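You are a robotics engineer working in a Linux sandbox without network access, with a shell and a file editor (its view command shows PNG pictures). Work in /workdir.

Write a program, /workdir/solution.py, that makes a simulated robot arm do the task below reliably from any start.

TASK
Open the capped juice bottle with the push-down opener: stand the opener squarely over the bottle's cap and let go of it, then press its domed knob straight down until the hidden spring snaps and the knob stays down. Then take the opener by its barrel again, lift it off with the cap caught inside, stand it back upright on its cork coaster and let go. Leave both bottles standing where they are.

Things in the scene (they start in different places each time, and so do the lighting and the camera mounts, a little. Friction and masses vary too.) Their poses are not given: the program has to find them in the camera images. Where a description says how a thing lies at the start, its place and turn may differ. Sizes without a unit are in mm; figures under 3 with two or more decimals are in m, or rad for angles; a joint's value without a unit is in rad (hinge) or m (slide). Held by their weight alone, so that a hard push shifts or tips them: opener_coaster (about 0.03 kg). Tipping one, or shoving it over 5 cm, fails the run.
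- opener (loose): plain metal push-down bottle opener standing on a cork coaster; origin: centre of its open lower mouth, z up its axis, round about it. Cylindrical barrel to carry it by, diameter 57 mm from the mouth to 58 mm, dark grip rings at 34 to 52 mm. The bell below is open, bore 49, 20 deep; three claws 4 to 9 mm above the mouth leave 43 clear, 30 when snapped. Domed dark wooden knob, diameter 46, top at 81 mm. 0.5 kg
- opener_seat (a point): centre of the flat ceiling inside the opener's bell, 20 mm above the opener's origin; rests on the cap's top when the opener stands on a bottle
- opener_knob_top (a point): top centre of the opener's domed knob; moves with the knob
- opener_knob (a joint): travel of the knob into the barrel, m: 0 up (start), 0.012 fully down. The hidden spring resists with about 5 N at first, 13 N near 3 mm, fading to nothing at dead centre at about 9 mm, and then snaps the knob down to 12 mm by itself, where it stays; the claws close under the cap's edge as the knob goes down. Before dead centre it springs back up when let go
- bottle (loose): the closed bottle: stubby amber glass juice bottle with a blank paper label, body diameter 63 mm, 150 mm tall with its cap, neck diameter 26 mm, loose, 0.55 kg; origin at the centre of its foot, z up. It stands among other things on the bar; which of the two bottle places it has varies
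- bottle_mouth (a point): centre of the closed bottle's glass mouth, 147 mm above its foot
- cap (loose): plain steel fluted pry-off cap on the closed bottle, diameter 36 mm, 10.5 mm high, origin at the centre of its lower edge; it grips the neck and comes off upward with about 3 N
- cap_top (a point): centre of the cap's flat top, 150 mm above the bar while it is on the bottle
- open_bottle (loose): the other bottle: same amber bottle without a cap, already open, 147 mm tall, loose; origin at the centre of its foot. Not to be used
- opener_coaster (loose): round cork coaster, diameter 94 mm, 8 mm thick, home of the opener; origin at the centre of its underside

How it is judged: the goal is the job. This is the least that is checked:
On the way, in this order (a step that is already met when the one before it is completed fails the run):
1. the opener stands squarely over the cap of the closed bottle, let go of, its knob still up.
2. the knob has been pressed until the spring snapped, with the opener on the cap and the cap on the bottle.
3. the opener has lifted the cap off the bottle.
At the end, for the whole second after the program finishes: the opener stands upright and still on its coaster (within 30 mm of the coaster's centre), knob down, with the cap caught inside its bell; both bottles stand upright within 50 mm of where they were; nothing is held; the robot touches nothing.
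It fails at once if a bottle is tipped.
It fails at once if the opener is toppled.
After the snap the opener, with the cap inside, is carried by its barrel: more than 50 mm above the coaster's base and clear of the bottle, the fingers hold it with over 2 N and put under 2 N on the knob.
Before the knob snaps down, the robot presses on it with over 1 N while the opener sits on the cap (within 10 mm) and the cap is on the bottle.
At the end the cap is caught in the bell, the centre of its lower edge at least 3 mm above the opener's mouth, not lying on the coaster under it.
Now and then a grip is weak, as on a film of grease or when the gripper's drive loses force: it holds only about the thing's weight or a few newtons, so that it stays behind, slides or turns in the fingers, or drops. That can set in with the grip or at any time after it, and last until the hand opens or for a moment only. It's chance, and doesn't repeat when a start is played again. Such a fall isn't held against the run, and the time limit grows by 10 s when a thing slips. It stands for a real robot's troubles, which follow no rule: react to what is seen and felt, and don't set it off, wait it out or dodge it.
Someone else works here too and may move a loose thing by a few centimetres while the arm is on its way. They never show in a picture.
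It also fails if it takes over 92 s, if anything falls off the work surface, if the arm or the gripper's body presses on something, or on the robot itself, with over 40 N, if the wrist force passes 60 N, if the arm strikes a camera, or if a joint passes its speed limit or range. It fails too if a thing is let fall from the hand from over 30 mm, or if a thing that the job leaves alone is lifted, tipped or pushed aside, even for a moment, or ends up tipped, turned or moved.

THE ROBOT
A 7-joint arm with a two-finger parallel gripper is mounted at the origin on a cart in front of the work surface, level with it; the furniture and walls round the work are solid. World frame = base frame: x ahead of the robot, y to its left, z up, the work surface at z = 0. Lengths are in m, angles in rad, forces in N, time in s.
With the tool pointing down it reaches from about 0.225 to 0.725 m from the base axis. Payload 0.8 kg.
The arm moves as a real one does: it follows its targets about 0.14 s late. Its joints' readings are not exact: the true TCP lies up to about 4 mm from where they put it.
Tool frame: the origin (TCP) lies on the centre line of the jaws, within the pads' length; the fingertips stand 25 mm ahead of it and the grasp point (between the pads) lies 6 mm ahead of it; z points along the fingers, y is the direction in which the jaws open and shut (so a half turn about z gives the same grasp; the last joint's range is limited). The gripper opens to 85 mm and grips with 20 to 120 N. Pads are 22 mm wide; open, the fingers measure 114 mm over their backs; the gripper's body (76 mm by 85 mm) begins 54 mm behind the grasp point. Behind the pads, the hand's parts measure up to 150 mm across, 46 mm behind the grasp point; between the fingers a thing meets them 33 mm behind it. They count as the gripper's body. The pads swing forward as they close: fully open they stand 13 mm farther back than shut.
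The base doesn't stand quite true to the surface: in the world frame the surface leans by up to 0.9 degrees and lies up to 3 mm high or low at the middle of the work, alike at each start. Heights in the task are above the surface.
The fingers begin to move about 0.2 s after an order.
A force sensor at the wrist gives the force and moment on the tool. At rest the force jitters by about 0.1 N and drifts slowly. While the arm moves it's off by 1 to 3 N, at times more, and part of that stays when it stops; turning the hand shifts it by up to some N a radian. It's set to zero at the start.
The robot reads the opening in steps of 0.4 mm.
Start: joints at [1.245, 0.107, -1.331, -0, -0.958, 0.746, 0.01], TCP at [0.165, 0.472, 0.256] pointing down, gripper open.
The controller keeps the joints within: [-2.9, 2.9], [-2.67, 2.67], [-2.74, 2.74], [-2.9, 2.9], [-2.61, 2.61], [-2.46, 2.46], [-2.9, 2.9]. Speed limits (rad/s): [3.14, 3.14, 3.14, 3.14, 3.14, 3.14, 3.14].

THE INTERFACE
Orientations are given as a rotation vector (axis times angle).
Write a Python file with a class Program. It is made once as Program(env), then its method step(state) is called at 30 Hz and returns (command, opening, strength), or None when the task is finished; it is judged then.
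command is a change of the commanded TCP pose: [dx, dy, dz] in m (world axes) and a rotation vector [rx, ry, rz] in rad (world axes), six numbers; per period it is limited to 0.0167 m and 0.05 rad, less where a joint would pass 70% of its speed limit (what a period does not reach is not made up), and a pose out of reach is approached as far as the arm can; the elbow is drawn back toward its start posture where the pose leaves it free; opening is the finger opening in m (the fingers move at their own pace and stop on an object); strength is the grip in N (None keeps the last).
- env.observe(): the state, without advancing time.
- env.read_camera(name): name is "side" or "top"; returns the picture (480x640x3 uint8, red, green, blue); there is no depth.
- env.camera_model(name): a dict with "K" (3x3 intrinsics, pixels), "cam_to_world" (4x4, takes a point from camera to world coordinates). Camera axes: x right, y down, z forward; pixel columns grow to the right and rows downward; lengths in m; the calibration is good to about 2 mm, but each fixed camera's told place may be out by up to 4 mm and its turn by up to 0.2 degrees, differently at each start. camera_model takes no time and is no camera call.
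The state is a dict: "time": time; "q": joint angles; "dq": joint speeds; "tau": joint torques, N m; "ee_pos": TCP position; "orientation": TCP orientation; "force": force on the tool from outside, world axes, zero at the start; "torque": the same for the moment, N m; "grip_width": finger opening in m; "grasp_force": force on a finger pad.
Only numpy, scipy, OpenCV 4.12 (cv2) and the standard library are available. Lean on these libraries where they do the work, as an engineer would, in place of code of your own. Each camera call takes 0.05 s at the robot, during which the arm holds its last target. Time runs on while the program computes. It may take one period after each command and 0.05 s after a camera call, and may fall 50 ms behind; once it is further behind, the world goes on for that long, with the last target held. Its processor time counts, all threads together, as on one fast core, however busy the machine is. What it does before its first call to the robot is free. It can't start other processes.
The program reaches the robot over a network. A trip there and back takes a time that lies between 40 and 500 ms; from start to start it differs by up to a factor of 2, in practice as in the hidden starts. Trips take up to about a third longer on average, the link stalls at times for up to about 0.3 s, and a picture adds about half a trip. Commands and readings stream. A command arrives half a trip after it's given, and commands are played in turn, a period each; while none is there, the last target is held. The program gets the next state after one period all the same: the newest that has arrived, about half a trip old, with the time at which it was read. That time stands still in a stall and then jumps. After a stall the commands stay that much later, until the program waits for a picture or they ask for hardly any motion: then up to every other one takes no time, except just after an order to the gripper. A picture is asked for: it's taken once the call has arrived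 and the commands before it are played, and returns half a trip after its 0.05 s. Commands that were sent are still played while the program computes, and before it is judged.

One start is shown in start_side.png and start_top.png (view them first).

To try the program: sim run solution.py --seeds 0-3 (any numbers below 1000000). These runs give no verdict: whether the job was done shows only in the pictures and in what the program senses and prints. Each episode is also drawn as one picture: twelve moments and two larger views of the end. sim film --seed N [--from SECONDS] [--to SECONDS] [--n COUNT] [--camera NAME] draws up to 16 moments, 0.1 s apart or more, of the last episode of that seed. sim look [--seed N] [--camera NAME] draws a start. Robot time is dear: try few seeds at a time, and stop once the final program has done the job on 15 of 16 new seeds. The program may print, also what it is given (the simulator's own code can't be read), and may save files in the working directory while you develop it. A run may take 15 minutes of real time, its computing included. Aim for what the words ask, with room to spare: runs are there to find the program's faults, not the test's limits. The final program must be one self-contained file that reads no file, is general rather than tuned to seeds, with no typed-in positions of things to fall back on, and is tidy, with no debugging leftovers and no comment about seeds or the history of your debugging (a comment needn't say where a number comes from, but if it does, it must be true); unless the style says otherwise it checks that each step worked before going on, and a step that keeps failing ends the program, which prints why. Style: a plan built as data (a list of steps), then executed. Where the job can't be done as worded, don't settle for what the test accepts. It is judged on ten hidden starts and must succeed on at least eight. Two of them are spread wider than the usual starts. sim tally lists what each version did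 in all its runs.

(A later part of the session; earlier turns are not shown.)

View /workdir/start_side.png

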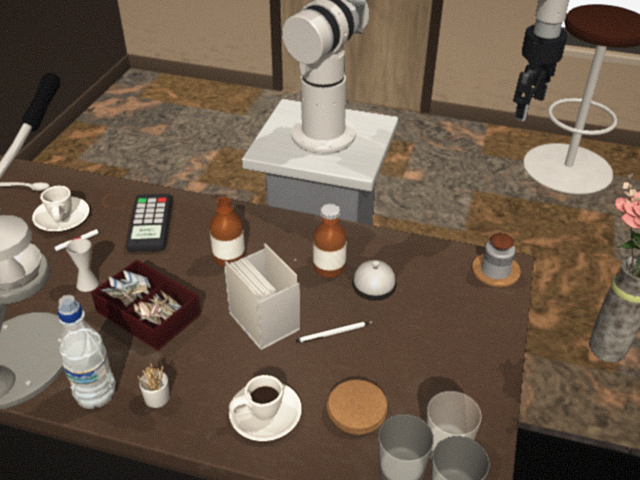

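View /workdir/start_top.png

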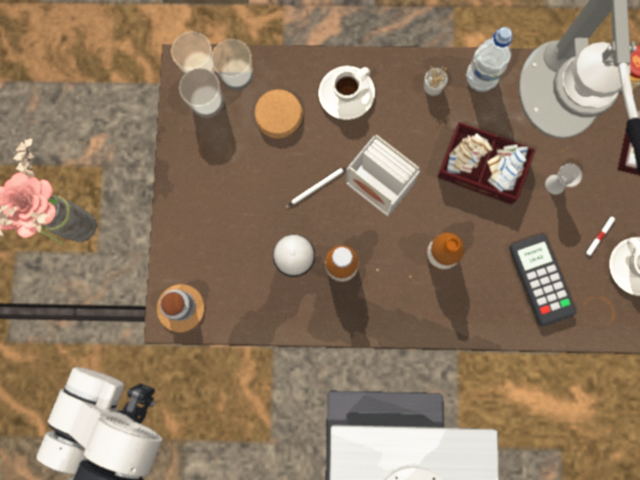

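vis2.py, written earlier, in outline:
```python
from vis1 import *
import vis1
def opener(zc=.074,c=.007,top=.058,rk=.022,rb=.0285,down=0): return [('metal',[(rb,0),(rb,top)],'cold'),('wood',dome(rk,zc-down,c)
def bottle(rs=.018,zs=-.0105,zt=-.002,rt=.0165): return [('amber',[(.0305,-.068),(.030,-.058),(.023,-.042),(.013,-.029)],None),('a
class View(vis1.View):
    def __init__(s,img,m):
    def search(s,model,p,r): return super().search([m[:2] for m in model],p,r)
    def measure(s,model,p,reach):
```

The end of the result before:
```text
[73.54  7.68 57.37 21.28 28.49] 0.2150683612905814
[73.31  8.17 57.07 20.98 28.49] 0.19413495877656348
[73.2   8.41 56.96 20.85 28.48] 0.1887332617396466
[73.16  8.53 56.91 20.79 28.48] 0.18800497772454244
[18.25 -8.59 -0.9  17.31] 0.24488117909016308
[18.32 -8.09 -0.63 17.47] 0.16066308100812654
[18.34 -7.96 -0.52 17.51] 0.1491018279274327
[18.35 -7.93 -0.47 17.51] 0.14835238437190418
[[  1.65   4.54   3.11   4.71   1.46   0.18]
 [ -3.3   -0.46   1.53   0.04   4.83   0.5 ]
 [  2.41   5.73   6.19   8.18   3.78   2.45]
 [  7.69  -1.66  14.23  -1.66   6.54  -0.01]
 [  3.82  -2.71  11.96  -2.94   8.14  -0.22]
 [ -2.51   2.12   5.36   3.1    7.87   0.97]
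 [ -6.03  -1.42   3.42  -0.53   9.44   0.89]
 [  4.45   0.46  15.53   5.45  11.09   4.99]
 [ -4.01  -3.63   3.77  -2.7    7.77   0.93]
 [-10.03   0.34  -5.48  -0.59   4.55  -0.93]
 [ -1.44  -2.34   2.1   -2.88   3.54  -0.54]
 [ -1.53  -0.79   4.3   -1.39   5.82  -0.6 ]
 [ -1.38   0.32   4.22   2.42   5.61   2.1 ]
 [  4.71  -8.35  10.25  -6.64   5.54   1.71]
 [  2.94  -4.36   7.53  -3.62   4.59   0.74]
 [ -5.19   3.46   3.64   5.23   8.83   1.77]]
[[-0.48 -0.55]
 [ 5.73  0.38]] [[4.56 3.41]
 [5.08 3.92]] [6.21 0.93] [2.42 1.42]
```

```bash
cd /workdir; cat > exp1.py <<'E'
import sys; sys.path.insert(0,'/workdir')
import pickle
from vis2 import *
from scipy.spatial.transform import Rotation as Rot
np.set_printoptions(precision=4,suppress=True,linewidth=200)
OP=opener(.0732,.0085,.057,.021); BO=bottle(.0183,-.008,-.0005,.0175)
class Program:
    def __init__(s,env):
        s.env=env; s.g=s.run(); s.open=.085; s.strength=60; s.log=[]; s.cmd=np.zeros(3); s.pics={}; s.tag=''
    def step(s,st):
        s.st=st
        try: c=next(s.g)
        except StopIteration:
            pickle.dump((s.log,s.pics),open('/workdir/data/exp1.pk','wb')); return None
        s.cmd=s.cmd+c[:3]; s.log.append(dict(st,cmd=s.cmd,tag=s.tag))
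        return c,s.open,s.strength
    def say(s,t): s.tag=t; st=s.st; print(f"{st['time']:.2f}",t,st['ee_pos'],st['force'],st['torque'],st['grip_width'],st['grasp_force'])
    def look(s,tag):
        vs=[]
        for n in ('top','side'):
            s.pics[tag,n]=(s.env.read_camera(n),s.env.camera_model(n),s.st); vs.append(View(*s.pics[tag,n][:2]))
        return vs
    def wait(s,t):
        for _ in range(int(t*30)): yield np.zeros(6)
    def move(s,p,v=.25,n=2):
        for k in range(n):
            d=np.r_[p-s.st['ee_pos'],(s.R*Rot.from_rotvec(s.st['orientation']).inv()).as_rotvec()]
            N=int(30*max(1.5*np.linalg.norm(d[:3])/v,1.5*np.linalg.norm(d[3:])/1.,np.sqrt(6*np.linalg.norm(d[:3])/.8),.15))
            u=np.linspace(0,1,N+1)
            for f in np.diff(u*u*(3-2*u)): yield d*f
            yield from s.wait(.7)
            print('   err',(s.st['ee_pos']-p)*1e3,np.degrees((s.R*Rot.from_rotvec(s.st['orientation']).inv()).as_rotvec()))
    def down(s,dist,F,v=.006):
        f0=s.st['force'].copy()
        for _ in range(int(dist/v*30)):
            if s.st['force'][2]-f0[2]>F: break
            yield np.array([0,0,-v/30,0,0,0])
        s.say('stop'); yield from s.wait(.7); s.say('stopped')
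    def run(s):
        s.R=Rot.from_euler('z',12,degrees=True)*Rot.from_rotvec([np.pi,0,0])
        vs=s.look('start'); P=[]
        for m,z in ((OP,.008),(BO,.15)):
            p=vs[0].refine(m,find(vs[0],m,z)[0][1])[0]; q=vs[1].refine(m,vs[1].search(m,p,.03)[1])[0]; print(p,q); P.append(p)
        o,c=P; Z=np.array([0,0,1.]); h=.060
        yield from s.wait(.5); s.say('go')
        yield from s.move(o+Z*.135); s.look('above'); s.say('above')
        yield from s.move(o+Z*h,.12); s.look('around'); s.say('close')
        s.open=0; yield from s.wait(1.5); s.look('gripped'); s.say('lift')
        yield from s.move(o+Z*(h+.01),.1,1); s.say('lift2')
        yield from s.move(o+Z*(h+.17),.25,1); s.look('lifted'); s.say('carry')
        yield from s.move(c+Z*(h+.028)); s.look('hover'); s.say('lower')
        yield from s.move(c+Z*(h+.008),.1); s.look('hover2'); s.say('lower')
        yield from s.down(.036,5); s.look('seated')
        seat=s.st['ee_pos'].copy()
        s.open=.085; s.say('release'); yield from s.wait(1.2); s.look('released'); s.say('released')
        yield from s.move(seat+Z*.06,.15,1); s.open=0; yield from s.wait(1.2); s.look('prepress'); s.say('prepress')
        yield from s.down(.028,22); s.look('pressed')
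        yield from s.move(seat+Z*.06,.15,1); s.look('post'); s.say('post')
E
sim run exp1.py --seeds 0; ls pics
```

```text
seed 0: ran (39.58 s, 0.17 s of it while the program computed)
  peaks (forces smoothed over 0.04 s; joint_speed as a share of its limit): {'wrist_N': 10.85, 'joint_speed': 0.15}
  printed:
    [0.5126 0.4263 0.008 ] [0.5073 0.4298 0.008 ]
    [ 0.4565 -0.0882  0.15  ] [ 0.4601 -0.083   0.15  ]
    0.88 go [0.1627 0.4674 0.2461] [-0.0023  0.2041  0.0174] [ 0.005   0.0006 -0.0007] 0.085045 0.0
       err [ 1.9127  4.8401 10.2673] [-0.2298  1.3189 -0.0087]
       err [ 0.4304 -0.3562 -0.3865] [ 0.0218 -0.0012  0.04  ]
    4.74 above [0.513  0.426  0.1426] [ 0.9009 -1.0867 -0.2276] [-0.0533 -0.0191 -0.0177] 0.085045 0.0
       err [0.0962 0.4589 0.401 ] [-0.066   0.0597 -0.0234]
       err [-0.9166 -0.3776 -0.6011] [ 0.0853 -0.1125 -0.0296]
    7.47 close [0.5117 0.426  0.0674] [ 1.0429 -0.9379 -0.2634] [-0.0449 -0.0321 -0.0019] 0.085045 0.0
    9.30 lift [0.5128 0.4263 0.0687] [ 1.1881 -0.8349  3.628 ] [-0.1918 -0.07   -0.0011] 0.054384999999999996 66.27284986898303
       err [-1.1841 -0.811  -1.5386] [ 0.1356 -0.1728  0.0128]
    10.57 lift2 [0.5114 0.4255 0.0765] [ 0.9017 -1.0678 -5.032 ] [-0.0351 -0.0451 -0.0139] 0.054384999999999996 65.48243142664433
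       err [0.6305 0.7839 1.2859] [-0.1151  0.123  -0.0295]
    12.38 carry [0.5132 0.4271 0.2393] [ 0.9203 -0.7048 -5.2318] [-0.0342 -0.0238 -0.0156] 0.054384999999999996 65.48348961398005
       err [ 0.0112 -0.03   -0.6452] [ 0.0212 -0.0232 -0.0114]
       err [-0.0946 -0.3444 -0.1641] [ 0.0273 -0.0256  0.0275]
    17.31 lower [ 0.4564 -0.0885  0.2378] [ 0.9386 -0.7681 -5.0613] [-0.0337 -0.0334 -0.0096] 0.054384999999999996 65.47436887398362
       err [ 0.0437 -0.3012  0.376 ] [0.0198 0.033  0.0103]
       err [ 0.0273  0.4057 -0.183 ] [-0.0353 -0.0066 -0.0357]
    19.55 lower [ 0.4565 -0.0878  0.2178] [ 0.9653 -0.9027 -5.108 ] [-0.0349 -0.0287 -0.0069] 0.054384999999999996 65.47523964196444
    25.60 stop [ 0.4568 -0.0879  0.1871] [ 0.1625 -0.6015  0.3089] [ 0.0466  0.1716 -0.0141] 0.054384999999999996 65.90045453980565
    26.29 stopped [ 0.4575 -0.088   0.1871] [-1.4613  0.1297 10.12  ] [ 0.1805  0.5565 -0.015 ] 0.054384999999999996 66.95728054270148
    26.29 release [ 0.4575 -0.088   0.1871] [-1.4613  0.1297 10.12  ] [ 0.1805  0.5565 -0.015 ] 0.054384999999999996 66.95728054270148
    27.83 released [ 0.4563 -0.0879  0.1829] [ 0.7244 -0.6875 -0.312 ] [-0.0383 -0.0139 -0.0069] 0.085045 0.0
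       err [0.0095 0.0973 0.5064] [-0.0029  0.0436 -0.0091]
    30.70 prepress [ 0.4576 -0.0879  0.2476] [ 1.1314 -0.793  -0.2508] [-0.0521 -0.0259 -0.0118] 0.0 0.0
    35.71 stop [ 0.4576 -0.0877  0.222 ] [ 0.4168 -0.3652  0.7633] [ 0.0475  0.0577 -0.0178] -0.0 0.3278938102211537
    36.42 stopped [ 0.4577 -0.0879  0.2192] [ 0.9965 -0.7077  0.0134] [-0.0569 -0.028  -0.0105] 0.0 0.0
       err [0.0246 0.0951 0.5574] [-0.0044  0.06   -0.0043]
    37.85 post [ 0.4575 -0.0879  0.2476] [ 1.0574 -1.06   -0.0032] [-0.0502 -0.0253 -0.0153] 0.0 0.0
seed 0 drawn, picture: /workdir/pics/film_17_0.png
1 run
film_17_0.png
look_1.png
look_2.png
look_3.png
look_4.png
look_5.png
look_6.png
m_side.png
m_top.png
z.png
```

```bash
cd /workdir; cat > v1.py <<'E'
import pickle
from vis2 import *
np.set_printoptions(precision=2,suppress=True,linewidth=200)
log,pics=pickle.load(open('data/exp1.pk','rb'))
tags=['around','gripped','lifted','hover','hover2','seated','released','prepress','pressed','post']
T=[]
for n in ('side','top'):
  for t in tags:
    img,m,st=pics[t,n]; v=View(img,m); u=np.round(v.project(st['ee_pos']-[0,0,.03])).astype(int)-48
    T.append(cv2.resize(img[u[1]:u[1]+96,u[0]:u[0]+96,::-1],None,fx=4,fy=4,interpolation=cv2.INTER_CUBIC))
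cv2.imwrite('pics/z.png',np.vstack([np.hstack(T[i:i+5]) for i in range(0,20,5)]))
p0=log[0]['ee_pos']
for l in log:
    t=l['time']
    if 7.4<t<8.6 or 24.9<t<27 or (33<t<36.4 and int(t*30)%2): print(f"{t:.3f}",l['tag'],(l['cmd']+p0)*1e3,l['ee_pos']*1e3,l['force'],l['torque'],round(l['grip_width']*1e3,1),round(l['grasp_force'],1))
E
python3 v1.py
```

View /workdir/pics/z.png

View /workdir/pics/film_17_0.png

```text
7.417 above [510.2  421.39  57.7 ] [511.53 425.88  67.32] [ 0.82 -0.84 -0.37] [-0.05 -0.03 -0.01] 85.0 0.0
7.442 above [510.2  421.39  57.7 ] [511.59 425.9   67.37] [ 0.84 -0.8  -0.32] [-0.06 -0.02 -0.02] 85.0 0.0
7.467 close [510.2  421.39  57.7 ] [511.66 425.95  67.4 ] [ 1.04 -0.94 -0.26] [-0.04 -0.03 -0.  ] 85.0 0.0
7.833 close [510.2  421.39  57.7 ] [511.86 426.11  67.57] [ 1.05 -0.78 -0.14] [-0.04 -0.03 -0.01] 85.0 0.0
7.867 close [510.2  421.39  57.7 ] [511.87 426.16  67.65] [ 1.16 -0.8  -0.24] [-0.04 -0.03 -0.01] 85.0 0.0
7.908 close [510.2  421.39  57.7 ] [511.89 426.15  67.64] [ 1.12 -0.8  -0.25] [-0.04 -0.04 -0.01] 85.0 0.0
7.942 close [510.2  421.39  57.7 ] [511.91 426.15  67.66] [ 1.19 -0.64 -0.18] [-0.04 -0.03 -0.02] 85.0 0.0
7.975 close [510.2  421.39  57.7 ] [511.91 426.16  67.66] [ 1.07 -0.82 -0.3 ] [-0.04 -0.03 -0.02] 85.0 0.0
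8.008 close [510.2  421.39  57.7 ] [511.88 426.13  67.63] [ 1.14 -0.82 -0.12] [-0.05 -0.03 -0.02] 85.0 0.0
8.033 close [510.2  421.39  57.7 ] [511.9  426.18  67.66] [ 1.06 -0.92 -0.28] [-0.04 -0.02 -0.01] 85.0 0.0
8.058 close [510.2  421.39  57.7 ] [511.88 426.17  67.6 ] [ 1.21 -0.8  -0.36] [-0.04 -0.03 -0.01] 85.0 0.0
8.108 close [510.2  421.39  57.7 ] [511.98 426.23  67.67] [ 1.33 -0.79 -0.31] [-0.05 -0.04 -0.02] 80.7 0.0
8.125 close [510.2  421.39  57.7 ] [512.02 426.25  67.71] [ 1.07 -0.73 -0.22] [-0.04 -0.03 -0.01] 78.5 0.0
8.175 close [510.2  421.39  57.7 ] [512.05 426.25  67.82] [ 1.19 -0.66 -0.15] [-0.05 -0.03 -0.02] 71.5 0.0
8.200 close [510.2  421.39  57.7 ] [511.98 426.28  67.84] [ 1.15 -0.83 -0.19] [-0.05 -0.03 -0.02] 68.3 0.0
8.242 close [510.2  421.39  57.7 ] [512.08 426.26  67.88] [ 1.09 -0.75 -0.  ] [-0.05 -0.03 -0.01] 62.0 0.0
8.267 close [510.2  421.39  57.7 ] [512.13 426.15  67.9 ] [1.69 0.58 3.52] [-0.61 -0.2   0.  ] 58.8 2.5
8.300 close [510.2  421.39  57.7 ] [512.34 425.72  68.88] [ 0.02 -2.88 -4.69] [-0.29  0.17  0.01] 54.4 67.4
8.333 close [510.2  421.39  57.7 ] [513.19 426.27  69.4 ] [ 1.56 -1.21 -2.47] [ 0.03 -0.11 -0.01] 54.4 65.5
8.358 close [510.2  421.39  57.7 ] [513.62 426.53  68.7 ] [ 2.41 -1.17  9.4 ] [-0.18 -0.42 -0.  ] 54.4 67.6
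8.392 close [510.2  421.39  57.7 ] [513.45 426.45  68.79] [ 2.34 -1.02 -0.02] [-0.11 -0.27  0.  ] 54.4 65.9
8.433 close [510.2  421.39  57.7 ] [512.85 426.32  68.74] [ 0.05 -1.38  4.53] [-0.22 -0.02 -0.  ] 54.4 66.5
8.475 close [510.2  421.39  57.7 ] [512.82 426.31  68.69] [ 1.33 -1.21  1.25] [-0.23 -0.11 -0.01] 54.4 66.1
8.500 close [510.2  421.39  57.7 ] [512.82 426.32  68.7 ] [ 1.17 -0.96  2.37] [-0.23 -0.02 -0.02] 54.4 66.1
8.517 close [510.2  421.39  57.7 ] [512.83 426.32  68.68] [ 0.65 -0.92  2.8 ] [-0.22  0.03 -0.01] 54.4 66.2
8.517 close [510.2  421.39  57.7 ] [512.83 426.32  68.68] [ 0.65 -0.92  2.8 ] [-0.22  0.03 -0.01] 54.4 66.2
8.517 close [510.2  421.39  57.7 ] [512.83 426.32  68.68] [ 0.65 -0.92  2.8 ] [-0.22  0.03 -0.01] 54.4 66.2
24.917 lower [454.49 -92.44 177.07] [456.5  -87.75 189.91] [ 0.94 -0.74 -4.8 ] [-0.03 -0.03 -0.01] 54.4 65.5
24.958 lower [454.49 -92.44 176.87] [456.53 -87.75 189.67] [ 0.78 -0.66 -4.84] [-0.03 -0.03 -0.01] 54.4 65.5
24.992 lower [454.49 -92.44 176.67] [456.53 -87.76 189.48] [ 0.81 -1.01 -4.81] [-0.03 -0.03 -0.01] 54.4 65.5
25.025 lower [454.49 -92.44 176.47] [456.48 -87.73 189.26] [ 1.16 -0.86 -4.94] [-0.03 -0.03 -0.02] 54.4 65.5
25.058 lower [454.49 -92.44 176.27] [456.52 -87.74 189.04] [ 1.12 -0.88 -4.72] [-0.03 -0.03 -0.01] 54.4 65.5
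25.092 lower [454.49 -92.44 176.07] [456.51 -87.78 188.87] [ 1.06 -0.67 -5.02] [-0.04 -0.03 -0.01] 54.4 65.5
25.133 lower [454.49 -92.44 175.87] [456.49 -87.78 188.61] [ 1.07 -0.78 -4.88] [-0.03 -0.03 -0.01] 54.4 65.5
25.158 lower [454.49 -92.44 175.67] [456.55 -87.79 188.5 ] [ 1.03 -1.04 -4.7 ] [-0.03 -0.03 -0.01] 54.4 65.5
25.192 lower [454.49 -92.44 175.47] [456.52 -87.76 188.25] [ 1.07 -0.82 -4.87] [-0.03 -0.03 -0.01] 54.4 65.5
25.217 lower [454.49 -92.44 175.27] [456.5  -87.75 188.1 ] [ 1.13 -0.96 -4.64] [-0.03 -0.03 -0.01] 54.4 65.5
25.258 lower [454.49 -92.44 175.07] [456.51 -87.73 187.87] [ 1.04 -0.92 -4.88] [-0.03 -0.04 -0.02] 54.4 65.5
25.292 lower [454.49 -92.44 174.87] [456.52 -87.77 187.65] [ 1.12 -0.85 -4.61] [-0.03 -0.03 -0.01] 54.4 65.5
25.325 lower [454.49 -92.44 174.67] [456.5  -87.74 187.45] [ 0.88 -0.67 -4.71] [-0.03 -0.02 -0.02] 54.4 65.5
25.358 lower [454.49 -92.44 174.47] [456.51 -87.78 187.27] [ 0.99 -0.75 -4.67] [-0.04 -0.03 -0.02] 54.4 65.5
25.383 lower [454.49 -92.44 174.27] [456.47 -87.77 187.09] [ 0.91 -0.77 -4.47] [-0.04 -0.04 -0.02] 54.4 65.5
25.425 lower [454.49 -92.44 174.07] [456.6  -87.84 187.12] [ 0.95 -0.71 -4.11] [-0.02 -0.01 -0.01] 54.4 65.6
25.467 lower [454.49 -92.44 173.87] [456.71 -87.83 187.12] [ 0.88 -0.59 -2.74] [-0.01  0.03 -0.01] 54.4 65.6
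25.475 lower [454.49 -92.44 173.67] [456.69 -87.86 187.12] [ 0.9  -0.45 -2.63] [ 0.    0.04 -0.02] 54.4 65.6
25.533 lower [454.49 -92.44 173.47] [456.74 -87.84 187.13] [ 0.42 -0.45 -1.23] [ 0.02  0.09 -0.02] 54.4 65.7
25.567 lower [454.49 -92.44 173.27] [456.71 -87.88 187.07] [ 0.43 -0.62 -0.82] [ 0.03  0.14 -0.02] 54.4 65.8
25.600 stop [454.49 -92.44 173.27] [456.76 -87.89 187.1 ] [ 0.16 -0.6   0.31] [ 0.05  0.17 -0.01] 54.4 65.9
25.625 stop [454.49 -92.44 173.27] [456.78 -87.86 187.1 ] [ 0.02 -0.54  1.07] [ 0.05  0.2  -0.02] 54.4 66.0
25.658 stop [454.49 -92.44 173.27] [456.83 -87.91 187.07] [-0.16 -0.2   1.91] [ 0.06  0.25 -0.01] 54.4 66.1
25.683 stop [454.49 -92.44 173.27] [456.89 -87.89 187.08] [-0.42 -0.17  2.63] [ 0.07  0.27 -0.01] 54.4 66.1
25.725 stop [454.49 -92.44 173.27] [456.96 -87.92 187.06] [-0.68 -0.27  4.39] [ 0.1   0.33 -0.01] 54.4 66.3
25.758 stop [454.49 -92.44 173.27] [457.03 -87.9  187.05] [-0.7  -0.03  5.53] [ 0.11  0.37 -0.02] 54.4 66.4
25.783 stop [454.49 -92.44 173.27] [457.1  -87.93 187.08] [-0.74  0.09  6.33] [ 0.12  0.4  -0.01] 54.4 66.5
25.783 stop [454.49 -92.44 173.27] [457.1  -87.93 187.08] [-0.74  0.09  6.33] [ 0.12  0.4  -0.01] 54.4 66.5
25.783 stop [454.49 -92.44 173.27] [457.1  -87.93 187.08] [-0.74  0.09  6.33] [ 0.12  0.4  -0.01] 54.4 66.5
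25.783 stop [454.49 -92.44 173.27] [457.1  -87.93 187.08] [-0.74  0.09  6.33] [ 0.12  0.4  -0.01] 54.4 66.5
25.783 stop [454.49 -92.44 173.27] [457.1  -87.93 187.08] [-0.74  0.09  6.33] [ 0.12  0.4  -0.01] 54.4 66.5
25.783 stop [454.49 -92.44 173.27] [457.1  -87.93 187.08] [-0.74  0.09  6.33] [ 0.12  0.4  -0.01] 54.4 66.5
25.983 stop [454.49 -92.44 173.27] [457.41 -87.95 187.05] [-1.46  0.16 10.04] [ 0.16  0.54 -0.01] 54.4 66.9
26.008 stop [454.49 -92.44 173.27] [457.46 -87.99 187.08] [-1.47 -0.03 10.02] [ 0.17  0.55 -0.02] 54.4 66.9
26.050 stop [454.49 -92.44 173.27] [457.46 -87.97 187.06] [-1.47  0.12 10.25] [ 0.19  0.56 -0.02] 54.4 66.9
26.092 stop [454.49 -92.44 173.27] [457.46 -87.97 187.04] [-1.53 -0.03 10.2 ] [ 0.18  0.55 -0.02] 54.4 66.9
26.133 stop [454.49 -92.44 173.27] [457.47 -87.95 187.09] [-1.65  0.08 10.08] [ 0.18  0.56 -0.01] 54.4 66.9
26.150 stop [454.49 -92.44 173.27] [457.48 -87.94 187.07] [-1.56 -0.03 10.26] [ 0.18  0.56 -0.02] 54.4 67.0
26.192 stop [454.49 -92.44 173.27] [457.47 -87.99 187.05] [-1.63  0.18 10.16] [ 0.19  0.56 -0.01] 54.4 67.0
26.217 stop [454.49 -92.44 173.27] [457.5  -88.01 187.08] [-1.63  0.15 10.21] [ 0.18  0.56 -0.02] 54.4 67.0
26.258 stop [454.49 -92.44 173.27] [457.49 -87.94 187.08] [-1.47  0.11 10.35] [ 0.19  0.56 -0.02] 54.4 67.0
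26.292 release [454.49 -92.44 173.27] [457.5  -87.98 187.06] [-1.46  0.13 10.12] [ 0.18  0.56 -0.01] 54.4 67.0
26.667 release [454.49 -92.44 173.27] [457.52 -87.96 187.07] [-1.47  0.07 10.26] [ 0.19  0.56 -0.02] 54.4 67.0
26.700 release [454.49 -92.44 173.27] [457.53 -87.94 187.07] [-1.47  0.16 10.31] [ 0.18  0.57 -0.01] 54.4 67.0
26.733 release [454.49 -92.44 173.27] [457.49 -87.98 187.09] [-1.51  0.11 10.34] [ 0.18  0.57 -0.01] 54.4 67.0
26.775 release [454.49 -92.44 173.27] [457.49 -87.99 187.09] [-1.56  0.21 10.23] [ 0.18  0.56 -0.01] 54.4 67.0
26.800 release [454.49 -92.44 173.27] [457.51 -87.98 187.07] [-1.56 -0.08 10.23] [ 0.18  0.57 -0.01] 54.4 67.0
26.817 release [454.49 -92.44 173.27] [457.51 -87.95 187.06] [-1.4   0.04 10.36] [ 0.19  0.56 -0.02] 54.4 67.0
26.867 release [454.49 -92.44 173.27] [457.5  -87.95 187.06] [-1.64  0.01 10.27] [ 0.19  0.56 -0.01] 54.4 67.0
26.908 release [454.49 -92.44 173.27] [457.53 -87.97 187.09] [-1.55  0.15 10.23] [ 0.18  0.57 -0.02] 54.4 67.0
26.917 release [454.49 -92.44 173.27] [457.5  -87.93 187.06] [-1.52  0.06 10.3 ] [ 0.18  0.57 -0.02] 54.4 67.0
26.917 release [454.49 -92.44 173.27] [457.5  -87.93 187.06] [-1.52  0.06 10.3 ] [ 0.18  0.57 -0.02] 54.4 67.0
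26.917 release [454.49 -92.44 173.27] [457.5  -87.93 187.06] [-1.52  0.06 10.3 ] [ 0.18  0.57 -0.02] 54.4 67.0
26.917 release [454.49 -92.44 173.27] [457.5  -87.93 187.06] [-1.52  0.06 10.3 ] [ 0.18  0.57 -0.02] 54.4 67.0
26.917 release [454.49 -92.44 173.27] [457.5  -87.93 187.06] [-1.52  0.06 10.3 ] [ 0.18  0.57 -0.02] 54.4 67.0
26.917 release [454.49 -92.44 173.27] [457.5  -87.93 187.06] [-1.52  0.06 10.3 ] [ 0.18  0.57 -0.02] 54.4 67.0
33.042 prepress [455.68 -92.56 225.2 ] [457.69 -87.92 237.68] [ 1.01 -0.88  0.01] [-0.04 -0.02 -0.01] 0.0 0.0
33.108 prepress [455.68 -92.56 224.8 ] [457.69 -87.9  237.29] [ 0.95 -0.74  0.25] [-0.04 -0.02 -0.01] 0.0 0.0
33.175 prepress [455.68 -92.56 224.4 ] [457.68 -87.89 236.86] [ 1.25 -0.78  0.14] [-0.04 -0.02 -0.02] 0.0 0.0
33.250 prepress [455.68 -92.56 224.  ] [457.68 -87.91 236.42] [ 1.24 -0.71  0.16] [-0.04 -0.01 -0.  ] 0.0 0.0
33.308 prepress [455.68 -92.56 223.6 ] [457.69 -87.91 236.11] [ 1.19 -0.65  0.01] [-0.04 -0.02 -0.01] 0.0 0.0
33.375 prepress [455.68 -92.56 223.2 ] [457.68 -87.9  235.68] [ 1.11 -0.71  0.19] [-0.04 -0.02 -0.02] 0.0 0.0
33.442 prepress [455.68 -92.56 222.8 ] [457.67 -87.89 235.26] [ 1.2  -0.75  0.19] [-0.04 -0.03 -0.01] 0.0 0.0
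33.508 prepress [455.68 -92.56 222.4 ] [457.69 -87.92 234.87] [ 0.94 -0.63  0.21] [-0.03 -0.01 -0.  ] 0.0 0.0
33.533 prepress [455.68 -92.56 222.2 ] [457.7  -87.93 234.73] [ 1.   -0.91  0.15] [-0.03 -0.02 -0.01] 0.0 0.0
33.575 prepress [455.68 -92.56 222.  ] [457.69 -87.9  234.48] [ 1.27 -0.65 -0.05] [-0.04 -0.02 -0.01] 0.0 0.0
33.642 prepress [455.68 -92.56 221.6 ] [457.7  -87.92 234.12] [ 1.27 -0.78 -0.07] [-0.04 -0.02 -0.01] 0.0 0.0
33.700 prepress [455.68 -92.56 221.2 ] [457.68 -87.9  233.72] [ 1.25 -0.77  0.15] [-0.05 -0.02 -0.02] 0.0 0.0
33.783 prepress [455.68 -92.56 220.8 ] [457.71 -87.91 233.21] [ 1.13 -0.88 -0.13] [-0.04 -0.03 -0.01] 0.0 0.0
33.842 prepress [455.68 -92.56 220.4 ] [457.68 -87.91 232.86] [ 1.32 -0.96 -0.  ] [-0.04 -0.02 -0.02] 0.0 0.0
33.908 prepress [455.68 -92.56 220.  ] [457.66 -87.93 232.47] [ 1.23 -1.05  0.17] [-0.04 -0.02 -0.01] 0.0 0.0
33.967 prepress [455.68 -92.56 219.6 ] [457.67 -87.9  232.11] [ 0.77 -0.99  0.12] [-0.04 -0.03 -0.02] 0.0 0.0
33.992 prepress [455.68 -92.56 219.4 ] [457.71 -87.88 231.99] [ 1.17 -1.09  0.04] [-0.05 -0.02 -0.01] 0.0 0.0
34.042 prepress [455.68 -92.56 219.2 ] [457.68 -87.91 231.69] [ 1.24 -1.    0.22] [-0.05 -0.02 -0.01] 0.0 0.0
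34.117 prepress [455.68 -92.56 218.8 ] [457.7  -87.93 231.22] [ 1.1  -0.85  0.13] [-0.04 -0.03 -0.01] 0.0 0.0
34.183 prepress [455.68 -92.56 218.4 ] [457.68 -87.92 230.82] [ 0.98 -0.78 -0.02] [-0.04 -0.02 -0.01] 0.0 0.0
34.317 prepress [455.68 -92.56 217.6 ] [457.86 -87.95 230.67] [ 0.74 -0.85  2.23] [-0.02  0.07 -0.02] -0.0 1.3
34.375 prepress [455.68 -92.56 217.2 ] [457.86 -87.92 230.62] [ 0.51 -0.66  3.29] [-0.01  0.1  -0.02] -0.0 1.6
34.392 prepress [455.68 -92.56 217.  ] [457.91 -87.93 230.6 ] [ 0.29 -0.74  3.61] [-0.01  0.1  -0.01] -0.0 1.8
34.392 prepress [455.68 -92.56 216.8 ] [457.91 -87.93 230.6 ] [ 0.29 -0.74  3.61] [-0.01  0.1  -0.01] -0.0 1.8
34.392 prepress [455.68 -92.56 216.6 ] [457.91 -87.93 230.6 ] [ 0.29 -0.74  3.61] [-0.01  0.1  -0.01] -0.0 1.8
34.392 prepress [455.68 -92.56 216.4 ] [457.91 -87.93 230.6 ] [ 0.29 -0.74  3.61] [-0.01  0.1  -0.01] -0.0 1.8
34.392 prepress [455.68 -92.56 216.2 ] [457.91 -87.93 230.6 ] [ 0.29 -0.74  3.61] [-0.01  0.1  -0.01] -0.0 1.8
34.575 prepress [455.68 -92.56 216.  ] [458.13 -87.94 229.99] [ 0.07 -0.74  6.47] [ 0.03  0.19 -0.  ] -0.0 3.2
34.642 prepress [455.68 -92.56 215.6 ] [458.18 -87.97 229.75] [-0.02 -0.5   7.34] [ 0.05  0.21 -0.02] -0.0 3.7
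34.708 prepress [455.68 -92.56 215.2 ] [458.29 -87.97 229.65] [-0.12 -0.42  7.95] [ 0.06  0.23 -0.02] -0.0 3.9
34.783 prepress [455.68 -92.56 214.8 ] [458.35 -87.97 229.43] [-0.04 -0.28  8.55] [ 0.06  0.25 -0.02] -0.0 4.2
34.858 prepress [455.68 -92.56 214.2 ] [458.41 -88.   229.24] [-0.29 -0.06  9.19] [ 0.07  0.26 -0.02] -0.0 4.5
34.908 prepress [455.68 -92.56 214.  ] [458.52 -88.02 229.12] [-0.37 -0.2   9.48] [ 0.07  0.27 -0.02] -0.0 4.7
34.933 prepress [455.68 -92.56 213.8 ] [458.49 -88.03 229.03] [-0.26 -0.11  9.46] [ 0.07  0.27 -0.01] -0.0 4.8
34.975 prepress [455.68 -92.56 213.6 ] [458.57 -88.01 228.93] [-0.38 -0.39  9.76] [ 0.08  0.29 -0.01] -0.0 4.9
35.042 prepress [455.68 -92.56 213.2 ] [458.65 -88.01 228.68] [-0.38 -0.05 10.21] [ 0.09  0.3  -0.02] -0.0 5.1
35.117 prepress [455.68 -92.56 212.8 ] [458.68 -88.02 228.41] [-0.22 -0.28 10.44] [ 0.08  0.31 -0.01] 0.0 5.3
35.183 prepress [455.68 -92.56 212.4 ] [458.71 -88.05 228.14] [-0.63 -0.08 10.75] [ 0.09  0.32 -0.  ] 0.0 5.4
35.308 prepress [455.68 -92.56 211.6 ] [458.75 -88.05 227.57] [-1.04 -0.1  11.25] [ 0.1   0.33 -0.01] 0.0 5.5
35.383 prepress [455.68 -92.56 211.2 ] [458.78 -88.   227.03] [-0.42 -0.18 10.86] [ 0.09  0.31 -0.01] 0.0 5.4
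35.450 prepress [455.68 -92.56 210.8 ] [458.66 -88.05 226.41] [-0.71 -0.28 10.26] [ 0.1   0.31 -0.01] -0.0 5.1
35.508 prepress [455.68 -92.56 210.4 ] [458.61 -87.99 225.85] [-0.46 -0.32  9.53] [ 0.08  0.3  -0.02] -0.0 4.7
35.583 prepress [455.68 -92.56 210.  ] [458.36 -87.94 224.88] [ 0.02 -0.53  7.82] [ 0.08  0.25 -0.01] -0.0 3.8
35.642 prepress [455.68 -92.56 209.6 ] [458.09 -87.85 223.78] [ 0.35 -0.34  5.4 ] [ 0.08  0.19 -0.02] -0.0 2.6
35.708 stop [455.68 -92.56 209.4 ] [457.62 -87.74 222.02] [ 0.42 -0.37  0.76] [ 0.05  0.06 -0.02] -0.0 0.3
35.733 stop [455.68 -92.56 209.4 ] [457.57 -87.87 221.16] [ 0.97 -0.83  0.06] [-0.05 -0.02 -0.01] 0.0 0.0
35.775 stop [455.68 -92.56 209.4 ] [457.35 -87.91 220.04] [ 1.48 -0.75 -0.67] [-0.05 -0.03 -0.01] 0.0 0.0
35.842 stop [455.68 -92.56 209.4 ] [457.09 -87.77 219.57] [ 0.72 -0.66 -0.09] [-0.04 -0.   -0.01] 0.0 0.0
35.908 stop [455.68 -92.56 209.4 ] [457.65 -87.92 219.81] [ 1.04 -1.12  0.07] [-0.05 -0.02 -0.01] 0.0 0.0
35.975 stop [455.68 -92.56 209.4 ] [457.73 -87.96 219.57] [ 1.09 -1.22  0.13] [-0.05 -0.03 -0.01] 0.0 0.0
36.042 stop [455.68 -92.56 209.4 ] [457.5  -87.84 219.19] [ 0.96 -0.77  0.21] [-0.04 -0.02 -0.01] 0.0 0.0
36.117 stop [455.68 -92.56 209.4 ] [457.57 -87.94 219.19] [ 1.   -0.99  0.24] [-0.05 -0.03 -0.01] 0.0 0.0
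36.175 stop [455.68 -92.56 209.4 ] [457.61 -87.83 219.25] [ 1.11 -0.83  0.23] [-0.05 -0.04 -0.01] 0.0 0.0
36.242 stop [455.68 -92.56 209.4 ] [457.57 -87.91 219.17] [ 1.   -1.03  0.11] [-0.05 -0.03 -0.02] 0.0 0.0
36.308 stop [455.68 -92.56 209.4 ] [457.54 -87.89 219.16] [ 1.12 -0.96  0.23] [-0.03 -0.03 -0.01] 0.0 0.0
36.375 stop [455.68 -92.56 209.4 ] [457.65 -87.9  219.23] [ 1.09 -0.94  0.3 ] [-0.05 -0.02 -0.01] 0.0 0.0
```

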